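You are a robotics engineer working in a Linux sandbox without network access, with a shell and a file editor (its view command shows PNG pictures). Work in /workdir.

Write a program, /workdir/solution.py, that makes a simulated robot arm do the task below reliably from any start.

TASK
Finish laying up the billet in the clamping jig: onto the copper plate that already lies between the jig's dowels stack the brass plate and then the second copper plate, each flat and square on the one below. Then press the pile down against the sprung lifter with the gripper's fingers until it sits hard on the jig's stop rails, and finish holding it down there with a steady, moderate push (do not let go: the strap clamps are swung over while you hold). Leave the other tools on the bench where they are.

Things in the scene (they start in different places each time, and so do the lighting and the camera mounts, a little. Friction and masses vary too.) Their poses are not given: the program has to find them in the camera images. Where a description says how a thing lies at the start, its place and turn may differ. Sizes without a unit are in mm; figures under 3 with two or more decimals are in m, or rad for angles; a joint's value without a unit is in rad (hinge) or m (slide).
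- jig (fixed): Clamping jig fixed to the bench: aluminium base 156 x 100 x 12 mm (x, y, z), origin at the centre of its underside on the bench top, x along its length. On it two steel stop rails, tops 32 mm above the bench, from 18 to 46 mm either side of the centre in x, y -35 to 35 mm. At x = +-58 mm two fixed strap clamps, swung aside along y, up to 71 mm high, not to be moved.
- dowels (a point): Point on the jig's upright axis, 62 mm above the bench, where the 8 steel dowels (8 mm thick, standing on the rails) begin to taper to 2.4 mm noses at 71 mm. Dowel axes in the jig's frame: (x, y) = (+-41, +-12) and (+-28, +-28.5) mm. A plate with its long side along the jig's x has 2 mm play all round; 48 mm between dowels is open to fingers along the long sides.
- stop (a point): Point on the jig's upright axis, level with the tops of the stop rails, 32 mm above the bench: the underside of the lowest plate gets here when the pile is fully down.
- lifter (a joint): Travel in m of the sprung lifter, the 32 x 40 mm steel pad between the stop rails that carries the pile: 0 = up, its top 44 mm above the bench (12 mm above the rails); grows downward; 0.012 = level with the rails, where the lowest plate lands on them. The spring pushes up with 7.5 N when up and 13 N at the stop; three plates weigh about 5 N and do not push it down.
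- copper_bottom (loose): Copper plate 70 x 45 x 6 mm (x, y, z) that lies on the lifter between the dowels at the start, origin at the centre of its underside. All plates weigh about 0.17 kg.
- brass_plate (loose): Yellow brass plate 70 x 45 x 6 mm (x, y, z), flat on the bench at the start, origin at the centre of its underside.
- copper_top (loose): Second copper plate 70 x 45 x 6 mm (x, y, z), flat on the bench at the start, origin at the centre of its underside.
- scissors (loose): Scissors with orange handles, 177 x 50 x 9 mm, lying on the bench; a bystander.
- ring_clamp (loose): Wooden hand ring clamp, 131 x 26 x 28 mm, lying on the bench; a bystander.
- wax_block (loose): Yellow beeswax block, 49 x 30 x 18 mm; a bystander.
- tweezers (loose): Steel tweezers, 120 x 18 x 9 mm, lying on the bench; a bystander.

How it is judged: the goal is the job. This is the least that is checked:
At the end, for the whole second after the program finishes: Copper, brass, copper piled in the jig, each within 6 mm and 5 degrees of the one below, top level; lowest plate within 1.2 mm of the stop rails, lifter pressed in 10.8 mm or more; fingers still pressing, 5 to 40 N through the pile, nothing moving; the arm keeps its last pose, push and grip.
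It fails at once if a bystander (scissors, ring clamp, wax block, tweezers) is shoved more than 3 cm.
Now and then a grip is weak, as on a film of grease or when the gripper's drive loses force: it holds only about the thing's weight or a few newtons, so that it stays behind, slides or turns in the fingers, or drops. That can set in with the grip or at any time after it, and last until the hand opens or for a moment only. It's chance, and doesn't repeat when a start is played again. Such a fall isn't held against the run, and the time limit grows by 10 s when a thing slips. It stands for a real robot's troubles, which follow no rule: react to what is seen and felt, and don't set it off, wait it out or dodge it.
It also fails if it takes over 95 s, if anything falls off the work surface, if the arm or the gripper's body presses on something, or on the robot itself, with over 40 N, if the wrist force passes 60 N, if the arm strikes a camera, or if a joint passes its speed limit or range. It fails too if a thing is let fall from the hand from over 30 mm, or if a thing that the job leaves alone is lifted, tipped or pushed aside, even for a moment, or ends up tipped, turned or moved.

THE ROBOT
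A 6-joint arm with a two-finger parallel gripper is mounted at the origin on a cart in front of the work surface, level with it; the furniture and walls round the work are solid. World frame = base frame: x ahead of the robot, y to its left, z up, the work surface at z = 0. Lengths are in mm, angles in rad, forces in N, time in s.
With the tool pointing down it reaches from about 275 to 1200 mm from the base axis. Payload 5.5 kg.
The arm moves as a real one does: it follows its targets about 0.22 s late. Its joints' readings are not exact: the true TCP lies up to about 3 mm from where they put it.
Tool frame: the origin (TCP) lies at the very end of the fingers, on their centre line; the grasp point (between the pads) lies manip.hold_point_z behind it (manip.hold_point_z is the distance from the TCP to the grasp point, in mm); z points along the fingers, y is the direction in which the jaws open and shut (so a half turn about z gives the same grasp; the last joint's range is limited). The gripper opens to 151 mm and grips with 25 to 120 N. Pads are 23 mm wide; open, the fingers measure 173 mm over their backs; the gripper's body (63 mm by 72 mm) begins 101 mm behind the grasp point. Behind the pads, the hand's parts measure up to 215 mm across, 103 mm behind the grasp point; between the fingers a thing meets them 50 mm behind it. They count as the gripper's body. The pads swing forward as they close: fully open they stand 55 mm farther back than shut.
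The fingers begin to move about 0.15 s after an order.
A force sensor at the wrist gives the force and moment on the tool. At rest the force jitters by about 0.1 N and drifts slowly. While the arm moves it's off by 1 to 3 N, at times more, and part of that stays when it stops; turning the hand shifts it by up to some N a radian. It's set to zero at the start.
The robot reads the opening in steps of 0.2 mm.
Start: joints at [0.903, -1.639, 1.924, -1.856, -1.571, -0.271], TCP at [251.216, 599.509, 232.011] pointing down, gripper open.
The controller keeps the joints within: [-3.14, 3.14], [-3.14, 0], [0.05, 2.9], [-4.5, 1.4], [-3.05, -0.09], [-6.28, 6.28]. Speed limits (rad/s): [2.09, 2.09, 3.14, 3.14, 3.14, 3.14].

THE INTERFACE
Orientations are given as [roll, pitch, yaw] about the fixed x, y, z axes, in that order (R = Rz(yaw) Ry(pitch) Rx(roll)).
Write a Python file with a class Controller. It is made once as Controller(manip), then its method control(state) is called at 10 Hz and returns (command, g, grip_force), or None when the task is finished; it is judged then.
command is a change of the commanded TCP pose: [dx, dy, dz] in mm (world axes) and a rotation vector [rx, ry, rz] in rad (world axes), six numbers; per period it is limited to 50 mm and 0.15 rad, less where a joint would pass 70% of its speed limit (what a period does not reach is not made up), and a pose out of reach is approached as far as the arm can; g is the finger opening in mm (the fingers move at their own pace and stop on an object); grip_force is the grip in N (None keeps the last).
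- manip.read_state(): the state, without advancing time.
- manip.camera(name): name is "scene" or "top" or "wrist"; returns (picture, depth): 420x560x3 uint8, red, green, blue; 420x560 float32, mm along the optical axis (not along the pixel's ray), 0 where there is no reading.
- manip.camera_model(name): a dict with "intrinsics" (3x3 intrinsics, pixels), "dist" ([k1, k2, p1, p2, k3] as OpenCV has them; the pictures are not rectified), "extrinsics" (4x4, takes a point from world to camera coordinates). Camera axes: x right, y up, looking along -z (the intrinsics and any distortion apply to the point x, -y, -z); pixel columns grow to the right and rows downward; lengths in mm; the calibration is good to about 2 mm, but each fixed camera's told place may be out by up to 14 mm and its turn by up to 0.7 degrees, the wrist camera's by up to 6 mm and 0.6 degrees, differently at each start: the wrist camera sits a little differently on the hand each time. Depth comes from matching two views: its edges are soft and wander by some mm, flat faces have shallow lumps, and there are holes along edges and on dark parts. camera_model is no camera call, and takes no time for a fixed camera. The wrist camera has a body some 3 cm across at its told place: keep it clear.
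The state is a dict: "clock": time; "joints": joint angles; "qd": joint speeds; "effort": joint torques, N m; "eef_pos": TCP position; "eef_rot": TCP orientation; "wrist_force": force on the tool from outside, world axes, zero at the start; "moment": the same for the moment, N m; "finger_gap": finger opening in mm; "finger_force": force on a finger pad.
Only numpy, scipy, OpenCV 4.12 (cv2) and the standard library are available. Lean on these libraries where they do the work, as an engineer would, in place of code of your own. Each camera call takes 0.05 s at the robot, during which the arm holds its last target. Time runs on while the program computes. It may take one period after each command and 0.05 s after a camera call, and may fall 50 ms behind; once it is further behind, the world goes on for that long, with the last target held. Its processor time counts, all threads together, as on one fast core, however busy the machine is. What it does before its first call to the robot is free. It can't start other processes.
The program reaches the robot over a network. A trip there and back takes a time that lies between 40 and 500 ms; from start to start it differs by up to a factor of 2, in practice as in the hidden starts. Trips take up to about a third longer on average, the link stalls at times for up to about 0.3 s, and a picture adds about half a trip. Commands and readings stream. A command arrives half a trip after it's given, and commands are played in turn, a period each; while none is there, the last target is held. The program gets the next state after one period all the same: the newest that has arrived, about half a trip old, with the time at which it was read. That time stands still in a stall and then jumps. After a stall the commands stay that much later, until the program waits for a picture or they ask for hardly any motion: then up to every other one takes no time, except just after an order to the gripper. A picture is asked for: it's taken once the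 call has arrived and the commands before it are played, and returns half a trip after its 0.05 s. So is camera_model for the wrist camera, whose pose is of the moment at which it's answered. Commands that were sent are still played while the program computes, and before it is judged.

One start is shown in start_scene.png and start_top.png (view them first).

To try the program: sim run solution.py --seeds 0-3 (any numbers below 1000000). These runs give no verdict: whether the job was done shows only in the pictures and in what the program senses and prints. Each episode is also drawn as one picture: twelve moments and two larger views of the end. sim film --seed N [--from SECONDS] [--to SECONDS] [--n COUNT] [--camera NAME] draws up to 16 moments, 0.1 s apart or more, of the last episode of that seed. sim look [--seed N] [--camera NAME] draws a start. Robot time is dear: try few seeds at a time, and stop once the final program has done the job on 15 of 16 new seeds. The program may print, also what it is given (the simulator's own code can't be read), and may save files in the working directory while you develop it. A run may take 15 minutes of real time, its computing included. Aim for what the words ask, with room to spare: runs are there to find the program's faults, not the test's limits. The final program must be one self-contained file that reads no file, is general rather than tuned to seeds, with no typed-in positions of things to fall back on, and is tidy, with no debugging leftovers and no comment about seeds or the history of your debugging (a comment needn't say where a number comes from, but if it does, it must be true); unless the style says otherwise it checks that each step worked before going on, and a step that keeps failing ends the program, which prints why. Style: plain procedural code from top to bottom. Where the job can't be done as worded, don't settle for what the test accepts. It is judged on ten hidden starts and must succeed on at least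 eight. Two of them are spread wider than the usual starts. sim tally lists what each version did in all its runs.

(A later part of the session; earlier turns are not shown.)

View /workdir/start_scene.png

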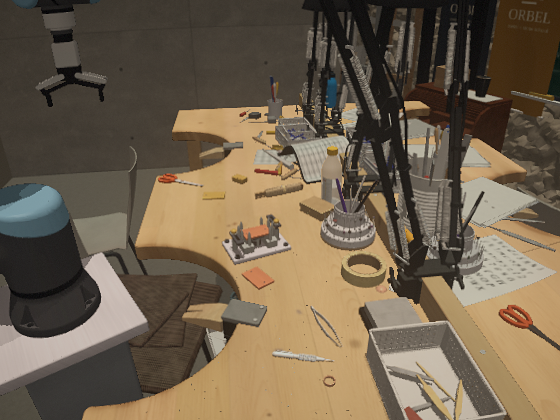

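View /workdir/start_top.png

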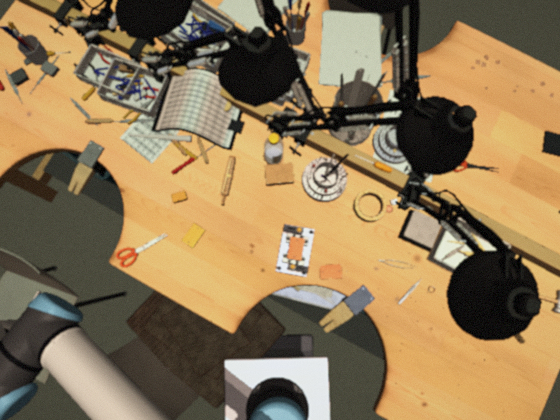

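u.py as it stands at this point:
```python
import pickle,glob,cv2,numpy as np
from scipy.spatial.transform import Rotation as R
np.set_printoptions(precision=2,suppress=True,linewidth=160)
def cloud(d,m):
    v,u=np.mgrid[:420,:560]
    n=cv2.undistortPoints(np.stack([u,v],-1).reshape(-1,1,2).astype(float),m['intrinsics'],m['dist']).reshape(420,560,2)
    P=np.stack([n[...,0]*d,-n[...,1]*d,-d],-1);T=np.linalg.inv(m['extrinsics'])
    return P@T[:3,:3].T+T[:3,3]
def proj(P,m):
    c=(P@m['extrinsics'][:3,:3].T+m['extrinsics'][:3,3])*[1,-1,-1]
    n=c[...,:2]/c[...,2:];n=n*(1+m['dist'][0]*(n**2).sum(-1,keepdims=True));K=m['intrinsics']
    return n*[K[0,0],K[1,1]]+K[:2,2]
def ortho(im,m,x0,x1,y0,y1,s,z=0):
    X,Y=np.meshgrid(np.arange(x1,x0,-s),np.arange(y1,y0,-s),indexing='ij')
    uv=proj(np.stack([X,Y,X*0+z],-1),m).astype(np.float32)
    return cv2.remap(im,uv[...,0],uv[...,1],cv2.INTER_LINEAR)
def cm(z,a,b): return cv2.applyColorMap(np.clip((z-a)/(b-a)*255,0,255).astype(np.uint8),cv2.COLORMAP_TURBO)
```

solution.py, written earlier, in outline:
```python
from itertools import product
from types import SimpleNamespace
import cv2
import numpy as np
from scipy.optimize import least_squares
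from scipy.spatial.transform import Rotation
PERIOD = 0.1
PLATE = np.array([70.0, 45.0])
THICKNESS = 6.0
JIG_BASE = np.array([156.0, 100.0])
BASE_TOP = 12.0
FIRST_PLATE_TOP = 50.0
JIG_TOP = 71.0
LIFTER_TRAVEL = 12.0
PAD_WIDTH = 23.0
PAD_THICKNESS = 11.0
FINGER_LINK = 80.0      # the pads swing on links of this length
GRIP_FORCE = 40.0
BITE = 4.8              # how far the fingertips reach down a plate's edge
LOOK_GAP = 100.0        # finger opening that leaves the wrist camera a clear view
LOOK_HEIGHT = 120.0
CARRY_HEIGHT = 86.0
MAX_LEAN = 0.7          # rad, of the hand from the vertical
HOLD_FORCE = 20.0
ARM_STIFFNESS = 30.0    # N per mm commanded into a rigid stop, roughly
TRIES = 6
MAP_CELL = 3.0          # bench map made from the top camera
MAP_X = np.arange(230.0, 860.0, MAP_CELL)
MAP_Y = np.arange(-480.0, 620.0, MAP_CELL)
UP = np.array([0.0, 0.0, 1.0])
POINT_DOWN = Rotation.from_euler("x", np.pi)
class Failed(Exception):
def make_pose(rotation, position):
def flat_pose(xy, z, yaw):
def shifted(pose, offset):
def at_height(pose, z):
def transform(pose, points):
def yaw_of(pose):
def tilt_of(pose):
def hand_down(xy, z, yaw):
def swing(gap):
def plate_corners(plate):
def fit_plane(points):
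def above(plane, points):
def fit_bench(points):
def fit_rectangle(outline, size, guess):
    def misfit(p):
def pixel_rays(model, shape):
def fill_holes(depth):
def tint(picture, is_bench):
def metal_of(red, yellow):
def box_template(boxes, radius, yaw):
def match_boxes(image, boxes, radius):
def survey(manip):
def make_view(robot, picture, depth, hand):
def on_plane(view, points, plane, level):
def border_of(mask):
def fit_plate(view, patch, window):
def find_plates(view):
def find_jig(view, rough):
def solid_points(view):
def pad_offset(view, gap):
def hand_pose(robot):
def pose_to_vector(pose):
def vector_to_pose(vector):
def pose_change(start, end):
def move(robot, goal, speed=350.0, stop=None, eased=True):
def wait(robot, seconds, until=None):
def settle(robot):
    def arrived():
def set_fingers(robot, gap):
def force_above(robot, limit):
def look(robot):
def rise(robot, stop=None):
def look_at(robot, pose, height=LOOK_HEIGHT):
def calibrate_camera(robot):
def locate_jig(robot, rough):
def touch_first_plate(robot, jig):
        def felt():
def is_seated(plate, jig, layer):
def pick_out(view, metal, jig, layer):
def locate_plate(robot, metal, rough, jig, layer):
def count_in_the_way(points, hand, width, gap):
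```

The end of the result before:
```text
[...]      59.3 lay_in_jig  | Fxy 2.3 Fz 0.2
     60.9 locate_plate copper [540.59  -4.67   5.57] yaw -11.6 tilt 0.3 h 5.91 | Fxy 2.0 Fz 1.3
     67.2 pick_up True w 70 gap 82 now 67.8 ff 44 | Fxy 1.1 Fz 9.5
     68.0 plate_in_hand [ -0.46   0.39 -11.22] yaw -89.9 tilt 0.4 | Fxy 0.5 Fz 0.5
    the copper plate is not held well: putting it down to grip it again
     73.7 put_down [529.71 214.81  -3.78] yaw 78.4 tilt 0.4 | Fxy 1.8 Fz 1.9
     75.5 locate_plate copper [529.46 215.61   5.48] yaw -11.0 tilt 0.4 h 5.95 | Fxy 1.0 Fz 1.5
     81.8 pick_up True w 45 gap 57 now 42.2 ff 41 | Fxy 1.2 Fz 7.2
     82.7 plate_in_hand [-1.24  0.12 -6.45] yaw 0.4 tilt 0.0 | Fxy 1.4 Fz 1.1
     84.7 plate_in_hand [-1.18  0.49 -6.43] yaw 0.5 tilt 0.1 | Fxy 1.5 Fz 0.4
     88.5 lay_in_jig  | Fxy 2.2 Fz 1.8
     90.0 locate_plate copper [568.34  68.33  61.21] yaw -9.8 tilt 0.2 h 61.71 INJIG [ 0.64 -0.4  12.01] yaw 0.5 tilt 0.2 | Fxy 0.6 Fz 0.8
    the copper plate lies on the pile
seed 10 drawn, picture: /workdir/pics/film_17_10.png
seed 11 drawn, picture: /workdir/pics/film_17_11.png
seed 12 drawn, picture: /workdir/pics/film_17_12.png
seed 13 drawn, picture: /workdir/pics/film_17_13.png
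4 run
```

```bash
cd /workdir; sim film --seed 11 --from 17.2 --to 18.7 --n 16 --camera wrist; cat > clr.py <<'E'
from u import *
from scipy.spatial import cKDTree
import solution as S
d=[180.7,0,0,174.15,119.85,116.55];a=[0,-612.7,-571.55,0,0,0];al=[np.pi/2,0,0,np.pi/2,-np.pi/2,0]
def fk(q):
    T=np.diag([-1.,-1,1,1]);o=[]
    for i in range(6):
        c,s=np.cos(q[i]),np.sin(q[i]);ca,sa=np.cos(al[i]),np.sin(al[i])
        T=T@np.array([[c,-s*ca,s*sa,a[i]*c],[s,c*ca,-c*sa,a[i]*s],[0,sa,ca,d[i]],[0,0,0,1]]);o.append(T)
    return o
print([T[:3,3] for T in fk([0.903,-1.639,1.924,-1.856,-1.571,-0.271])])
PP=[]
for f in sorted(glob.glob('d/p*.pkl')):
    (im,dd),m=pickle.load(open(f,'rb'))['top'];dd=S.fill_holes(dd);P=cloud(dd,m);P[...,2]-=S.above(S.fit_bench(P),np.array([0,0,0.]))*-1
    sp=cv2.morphologyEx(dd,cv2.MORPH_GRADIENT,np.ones((3,3)))
    P=P[(sp<30)&(P[...,2]>200)];P=P[(P[:,0]>400)|(P[:,1]<-100)];PP.append(P)
for c in ((310,-385),(630,-330),(810,20)):
    for P in PP[:3]:
        r=np.linalg.norm(P[:,:2]-c,axis=1);Q=P[(r<110)&(P[:,2]>500)];print(c,np.percentile(Q[:,2],[1,5,50,99]),np.percentile(Q[:,:2],[1,99],axis=0).T.ravel())
P=np.vstack(PP[:4]);tree=cKDTree(P)
from scipy.optimize import least_squares
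def clear(x,y,z):
    L=fk([0.903,-1.639,1.924,-1.856,-1.571,-0.271])[5][2,3]-232
    q=lambda p:[p[0],p[1],p[2],-np.pi/2-p[1]-p[2],-np.pi/2,0]
    p=least_squares(lambda p:fk(q(p))[5][:3,3]-[x,y,z+L],[np.arctan2(y,x)-.3,-1.6,2]).x
    T=fk(q(p));ax=T[0][:3,2];O=[t[:3,3] for t in T]
    segs=[(O[0]+176*ax,O[1]+176*ax,62),(O[1]+39*ax,O[2]+39*ax,45),(O[2]-20*ax,O[3],48),(O[3]+[0,0,10],O[3]-[0,0,60],48),(O[3],O[4],48),(O[4]+[0,0,10],O[5],48)]
    return min(tree.query(np.linspace(A,B,25))[0].min()-r for A,B,r in segs)
for z in (86,120,160):
    print('z',z,'y=',list(range(-400,301,50)))
    for x in range(350,701,50): print(x,np.array([int(clear(x,y,z)) for y in range(-400,301,50)]))
E
python3 clr.py
```

```text
picture: /workdir/pics/part_0_11.png
[array([  0. ,   0. , 180.7]), array([-25.86, -32.79, 791.98]), array([313.8 , 397.89, 631.28]), array([177.06, 505.73, 631.28]), array([251.28, 599.83, 631.3 ]), array([251.31, 599.84, 514.75])]
(310, -385) [646.09 661.7  705.44 791.73] [ 250.3   412.38 -437.4  -308.02]
(310, -385) [648.8  665.36 708.33 794.47] [ 248.18  409.04 -444.35 -315.44]
(310, -385) [577.36 661.27 705.29 792.28] [ 236.41  412.37 -425.18 -298.07]
(630, -330) [583.33 605.32 650.14 735.45] [ 567.27  701.94 -385.35 -253.44]
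(630, -330) [542.39 605.91 652.45 736.91] [ 565.91  702.3  -394.29 -254.06]
(630, -330) [570.95 607.49 651.1  735.8 ] [ 556.98  689.33 -367.97 -241.37]
(810, 20) [559.44 569.26 611.6  701.8 ] [742.41 875.39 -54.62  96.71]
(810, 20) [553.68 567.17 608.91 700.38] [733.68 871.69 -57.56  97.67]
(810, 20) [560.1  570.44 613.05 703.4 ] [726.59 856.27 -38.03 115.69]
z 86 y= [-400, -350, -300, -250, -200, -150, -100, -50, 0, 50, 100, 150, 200, 250, 300]
350 [ 25  34  63 102 130 163 202 222 232 241 251 267 290 322 361]
400 [-14  -4  36  82 131 160 174 188 200 215 234 258 288 324 344]
450 [-46 -23  26  76 120 133 146 162 181 203 228 248 266 290 302]
500 [-46 -10  33  67  90 119 134 153 176 185 190 202 223 250 258]
550 [-44 -11  37  47  72 105 126 152 141 137 144 159 182 211 214]
600 [-43 -16   3  22  46  59  85 109  95  90 100 117 143 176 171]
650 [-45 -45 -34  -9  -2  16  44  69  51  48  57  77 109 137 128]
700 [-45 -44 -36 -41 -46 -25   9  35  16  16  16  47  80  94  88]
z 120 y= [-400, -350, -300, -250, -200, -150, -100, -50, 0, 50, 100, 150, 200, 250, 300]
350 [ 10  22  56  76 104 142 184 203 214 225 235 251 276 309 349]
400 [-31 -10  33  81 119 135 151 167 181 197 217 243 274 310 339]
450 [-47 -23  26  76  93 105 121 139 160 183 211 241 260 284 296]
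500 [-47 -10  32  43  69  88 106 129 154 178 182 195 216 244 251]
550 [-38 -11   6  20  46  84 104 127 130 129 134 149 175 205 207]
600 [-45 -32  -7  10  34  59  85  97  82  80  86 107 135 169 162]
650 [-45 -47 -44 -13  -2  16  44  55  37  31  42  66 100 127 117]
700 [-38 -45 -35 -47 -46 -25  10  14  -6 -11   1  32  68  80  73]
z 160 y= [-400, -350, -300, -250, -200, -150, -100, -50, 0, 50, 100, 150, 200, 250, 300]
350 [ -1   7  23  42  79 122 167 186 197 209 220 237 263 297 337]
400 [-38 -14  33  64  93 110 129 147 163 180 201 228 261 299 336]
450 [-46 -23  26  46  59  77  95 116 139 165 195 227 257 282 293]
500 [-46  -9  13  26  38  55  78 104 132 162 179 191 213 242 248]
550 [-32 -24 -29 -11  26  51  74 103 125 126 130 145 172 203 202]
600 [-46 -40 -36 -14   6  50  85  89  75  76  81 102 133 167 156]
650 [-46 -46 -28 -26  -6  16  48  44  26  26  34  63  96 122 110]
700 [-28 -40 -35 -46 -46 -19  14   5 -19 -23  -6  25  65  74  63]
```

View /workdir/pics/part_0_11.png

```bash
cd /workdir; cat > probe3.py <<'E'
import pickle, os
class Controller:
    def __init__(s, manip): s.m=manip
    def control(s, st):
        pickle.dump({'top':(s.m.camera('top'), s.m.camera_model('top'))},open('d/t%d.pkl'%os.getpid(),'wb')); print(os.getpid())
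E
sim run probe3.py --seeds 100-139 | grep -E '^seed|^ +[0-9]+$' | paste - - | awk '{print $2,$NF}' > d/map.txt
cat > t2.py <<'E'
from u import *
import solution as S
class M:
    def __init__(s,o): s.o=o
    def camera(s,n): return s.o[n][0]
    def camera_model(s,n): return s.o[n][1]
T=[]
for l in open('d/map.txt'):
    sd,p=l.split();o=pickle.load(open('d/t%s.pkl'%p,'rb'));s=S.survey(M(o))
    print(sd,s.jig[:2,3],np.degrees(S.yaw_of(s.jig)).round(),[(k,v[:2,3],int(np.degrees(S.yaw_of(v)))) for k,v in sorted(s.plates.items())],s.clear_spot)
    I=ortho(o['top'][0][0][...,::-1].copy(),o['top'][1],280,820,-450,450,3)
    px=lambda p:(int((450-p[1])/3),int((820-p[0])/3))
    for k,v in s.plates.items(): cv2.circle(I,px(v[:2,3]),17,(255,0,0) if k=='brass' else (0,0,255))
    cv2.circle(I,px(s.jig[:2,3]),3,(0,255,0),-1);cv2.drawMarker(I,px(s.clear_spot),(0,0,0),0,8);cv2.putText(I,sd,(0,175),0,.5,(255,)*3);T.append(I)
T+=[T[0]*0]*2
cv2.imwrite('d/o.png',np.vstack([np.hstack(T[i:i+6]) for i in range(0,42,6)]))
E
python3 t2.py
python3 - <<'E'
from u import *
L,S_,r=pickle.load(open('d/r1310.pkl','rb'))
for st,t,g in L[::2]:
    if 37.5<st['clock']<46: print('%.1f'%st['clock'],st['eef_pos'],st['effort'])
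E
```

View /workdir/d/o.png

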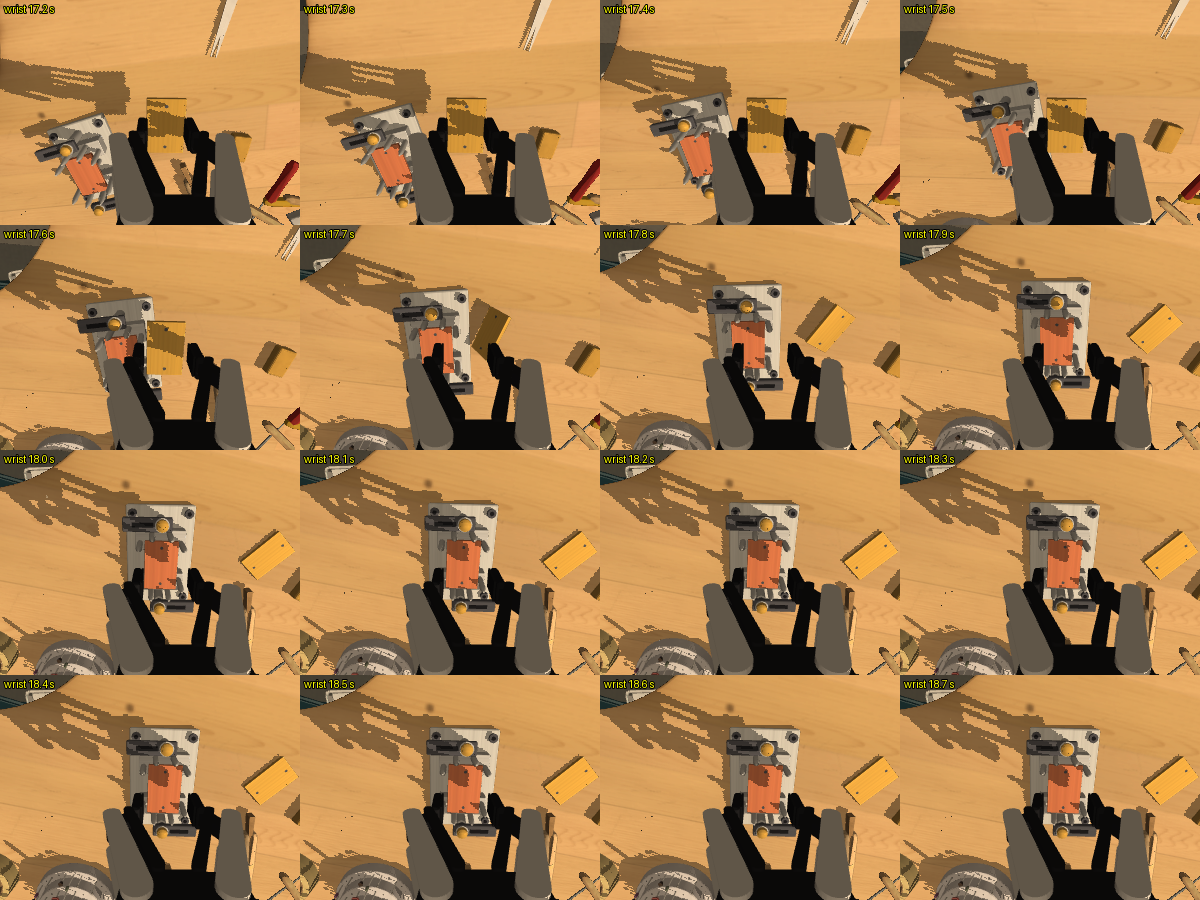

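```text
100: [479. -15.] 165.0 [('brass', array([ 575., -171.]), 29), ('copper', array([611.,  66.]), 22)] [ 455. -153.]
101: [557. -45.] 7.0 [('brass', array([ 470., -267.]), 45), ('copper', array([545.,  78.]), 37)] [ 557. -183.]
102: [476.  63.] 172.0 [('brass', array([584., 204.]), 52), ('copper', array([ 494., -201.]), 0)] [479. -75.]
103: [557.  -3.] 15.0 [('brass', array([437., 102.]), 0), ('copper', array([ 497., -255.]), 45)] [ 554. -147.]
104: [503. -51.] 165.0 [('brass', array([ 404., -312.]), 75), ('copper', array([491., 153.]), 127)] [ 464. -183.]
105: [590.  54.] 0.0 [('brass', array([473., 183.]), 75), ('copper', array([ 482., -240.]), 82)] [584. -84.]
106: [467.  12.] 0.0 [('brass', array([ 533., -213.]), 67), ('copper', array([428., 216.]), 157)] [536. 150.]
107: [524. -69.] 7.0 [('brass', array([ 446., -303.]), 67), ('copper', array([566.,  93.]), 150)] [ 539. -204.]
108: [ 527. -123.] 0.0 [('brass', array([407., 102.]), 45), ('copper', array([ 455., -354.]), 37)] [530.  18.]
109: [503.  72.] 172.0 [('brass', array([ 428., -243.]), 127), ('copper', array([563., 252.]), 112)] [482. -66.]
110: [494.  27.] 0.0 [('brass', array([ 536., -192.]), 45), ('copper', array([548., 198.]), 172)] [ 458. -114.]
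111: [476.   9.] 7.0 [('brass', array([ 434., -168.]), 52), ('copper', array([497., 141.]), 112)] [ 551. -123.]
112: [548. -15.] 158.0 [('brass', array([434., 243.]), 45), ('copper', array([ 524., -216.]), 142)] [563. 177.]
113: [521. -30.] 7.0 [('brass', array([623., 324.]), 105), ('copper', array([ 446., -246.]), 22)] [ 536. -165.]
114: [560. -15.] 7.0 [('brass', array([407.,   9.]), 67), ('copper', array([ 455., -213.]), 22)] [ 548. -147.]
115: [461.  42.] 15.0 [('brass', array([ 473., -228.]), 52), ('copper', array([416., 201.]), 37)] [497. -90.]
116: [611.  87.] 22.0 [('brass', array([425., 117.]), 29), ('copper', array([ 458., -129.]), 15)] [569. -69.]
117: [548.  30.] 172.0 [('brass', array([ 527., -153.]), 97), ('copper', array([431., 213.]), 127)] [551. 237.]
118: [440. 135.] 165.0 [('brass', array([587., 201.]), 150), ('copper', array([ 422., -255.]), 127)] [509. -21.]
119: [527. -24.] 165.0 [('brass', array([ 494., -240.]), 52), ('copper', array([422., 423.]), 52)] [ 449. -138.]
120: [560.  -9.] 7.0 [('brass', array([ 407., -339.]), 45), ('copper', array([629., 195.]), 165)] [ 554. -150.]
121: [521. -57.] 7.0 [('brass', array([ 458., -237.]), 127), ('copper', array([467., 201.]), 15)] [521.  84.]
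122: [500. -60.] 165.0 [('brass', array([587., 297.]), 135), ('copper', array([ 419., -270.]), 52)] [524.  75.]
123: [542. -51.] 172.0 [('brass', array([494.,  84.]), 165), ('copper', array([ 524., -240.]), 52)] [ 449. -171.]
124: [542. -30.] 7.0 [('brass', array([464.,  84.]), 105), ('copper', array([ 620., -156.]), 67)] [ 503. -183.]
125: [557.   9.] 165.0 [('brass', array([ 422., -114.]), 97), ('copper', array([590., 249.]), 150)] [ 530. -126.]
126: [494.  12.] 22.0 [('brass', array([ 530., -204.]), 7), ('copper', array([479., 162.]), 15)] [578. -99.]
127: [536. -30.] 15.0 [('brass', array([ 542., -207.]), 52), ('copper', array([467.,  93.]), 119)] [581. 123.]
128: [578.   9.] 0.0 [('brass', array([413., 270.]), 7), ('copper', array([ 560., -156.]), 45)] [ 458. -111.]
129: [518. -45.] 15.0 [('brass', array([647.,  54.]), 75), ('copper', array([ 470., -288.]), 7)] [ 545. -180.]
130: [497. -15.] 0.0 [('brass', array([ 419., -138.]), 119), ('copper', array([572., 261.]), 89)] [ 539. -156.]
131: [521.  -6.] 165.0 [('brass', array([ 443., -198.]), 150), ('copper', array([398., 198.]), 37)] [ 545. -147.]
132: [536. -24.] 15.0 [('brass', array([614., 144.]), 29), ('copper', array([ 530., -249.]), 67)] [ 578. -147.]
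133: [476. -99.] 0.0 [('brass', array([458., 123.]), 52), ('copper', array([ 497., -216.]), 82)] [596.  21.]
134: [497.  21.] 15.0 [('brass', array([410., 132.]), 82), ('copper', array([ 473., -291.]), 119)] [ 512. -117.]
135: [455.   3.] 22.0 [('brass', array([584.,  45.]), 97), ('copper', array([ 446., -135.]), 52)] [407. 135.]
136: [515. -60.] 0.0 [('brass', array([569., 105.]), 67), ('copper', array([ 587., -192.]), 22)] [ 464. -198.]
137: [527. -48.] 7.0 [('brass', array([ 440., -228.]), 82), ('copper', array([407., 432.]), 59)] [575.  96.]
138: [524.  42.] 22.0 [('brass', array([ 446., -174.]), 105), ('copper', array([365., 222.]), 82)] [563. -90.]
139: [467.  33.] 165.0 [('brass', array([617.,  99.]), 67), ('copper', array([ 485., -201.]), 105)] [620. -24.]
37.6 [ 517.72 -146.87  119.27] [  1.02 -21.78 -44.67  -4.58  -0.01   0.16]
37.8 [ 509.78 -213.22  119.35] [  3.49 -26.5  -44.    -4.5    0.05   0.34]
38.0 [ 502.79 -268.52  119.38] [  5.31 -32.21 -43.03  -4.41   0.1    0.43]
38.2 [ 497.49 -308.03  119.32] [  6.92 -37.47 -42.02  -4.36   0.13   0.5 ]
38.4 [ 494.96 -325.51  119.25] [  3.88 -37.06 -42.64  -4.44   0.07   0.27]
38.6 [ 494.26 -330.01  119.22] [  0.75 -35.06 -43.45  -4.51   0.     0.06]
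38.8 [ 494.15 -330.75  119.23] [  0.13 -34.66 -43.61  -4.54  -0.01   0.01]
39.2 [ 494.15 -330.93  119.17] [ -0.16 -32.92 -42.93  -4.68  -0.02   0.04]
39.4 [ 494.72 -331.69  113.96] [ -0.37 -31.01 -41.81  -4.81  -0.     0.2 ]
39.6 [ 495.85 -333.31   99.21] [  0.38 -39.8  -44.2   -4.24  -0.01  -0.21]
39.8 [ 496.56 -334.33   89.45] [  0.22 -39.19 -43.16  -4.36  -0.    -0.12]
40.0 [ 496.96 -334.85   84.32] [ -0.23 -33.87 -40.19  -4.78  -0.01  -0.04]
40.2 [ 497.19 -335.12   70.34] [ -0.31 -34.26 -39.53  -4.82  -0.01  -0.01]
40.4 [ 497.18 -335.13   45.52] [ -0.03 -38.93 -39.8   -4.55  -0.     0.01]
40.6 [ 497.04 -334.97   21.1 ] [  0.36 -45.88 -40.33  -4.22  -0.02  -0.  ]
40.8 [ 496.86 -334.77    9.04] [  0.22 -45.1  -38.64  -4.34  -0.01   0.01]
41.0 [ 496.93 -334.83    6.36] [  0.04 -42.82 -37.51  -4.49  -0.02  -0.01]
41.2 [ 496.96 -334.86    5.89] [  0.02 -42.33 -37.31  -4.54  -0.01  -0.  ]
41.4 [ 496.97 -334.87    5.75] [ -0.05 -41.51 -36.98  -4.6   -0.01  -0.  ]
41.6 [ 496.96 -334.87    4.39] [ -0.02 -42.03 -37.05  -4.57  -0.01   0.02]
41.8 [ 496.96 -334.86    1.97] [ -0.01 -42.46 -36.97  -4.55  -0.01  -0.01]
42.0 [ 496.97 -334.87   -0.56] [ -0.   -42.69 -36.81  -4.54  -0.02  -0.  ]
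42.2 [ 496.95 -334.84   -2.57] [  0.05 -43.44 -36.88  -4.5   -0.01   0.  ]
42.4 [ 496.95 -334.86   -3.1 ] [  0.   -43.04 -36.67  -4.52  -0.01  -0.  ]
42.6 [ 496.97 -334.86   -3.19] [  0.01 -42.93 -36.63  -4.52  -0.01   0.01]
42.8 [ 497.38 -335.32   -2.72] [ -0.2  -39.01 -33.23  -3.88  -0.22   0.  ]
43.0 [ 497.37 -335.32   -2.72] [ -0.21 -38.99 -33.22  -3.89  -0.21   0.01]
43.2 [ 497.39 -335.31   -2.71] [ -0.21 -38.99 -33.21  -3.88  -0.21   0.  ]
43.4 [ 496.92 -334.82   -2.27] [  0.13 -46.4  -38.93  -4.68  -0.    -0.  ]
43.6 [ 496.85 -334.73    2.92] [ -0.05 -42.75 -37.68  -4.77  -0.01  -0.  ]
43.8 [ 496.8  -334.69    9.46] [  0.33 -47.37 -40.12  -4.41  -0.01  -0.01]
44.0 [ 496.83 -334.72   26.34] [  0.26 -45.37 -41.23  -4.46  -0.02  -0.  ]
44.2 [ 497.09 -335.03   53.91] [ -0.18 -37.82 -40.49  -4.84  -0.01   0.01]
44.4 [ 497.2  -335.13   76.15] [ -0.41 -33.08 -39.79  -5.12  -0.01   0.01]
44.6 [ 496.99 -334.9    83.43] [ -0.13 -36.62 -42.16  -4.86  -0.01   0.01]
44.8 [ 496.9  -334.8    84.81] [ -0.02 -37.78 -42.83  -4.79  -0.    -0.  ]
45.0 [ 496.87 -334.75   85.03] [ -0.   -37.97 -42.93  -4.73  -0.01   0.  ]
45.5 [ 496.92 -334.6    85.08] [  1.12 -39.16 -42.47  -4.69   0.01   0.11]
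45.7 [ 497.64 -328.24   85.04] [  6.06 -41.85 -41.15  -4.56   0.15   0.37]
45.9 [ 500.2  -306.98   84.88] [  6.37 -39.57 -41.47  -4.57   0.13   0.43]
```

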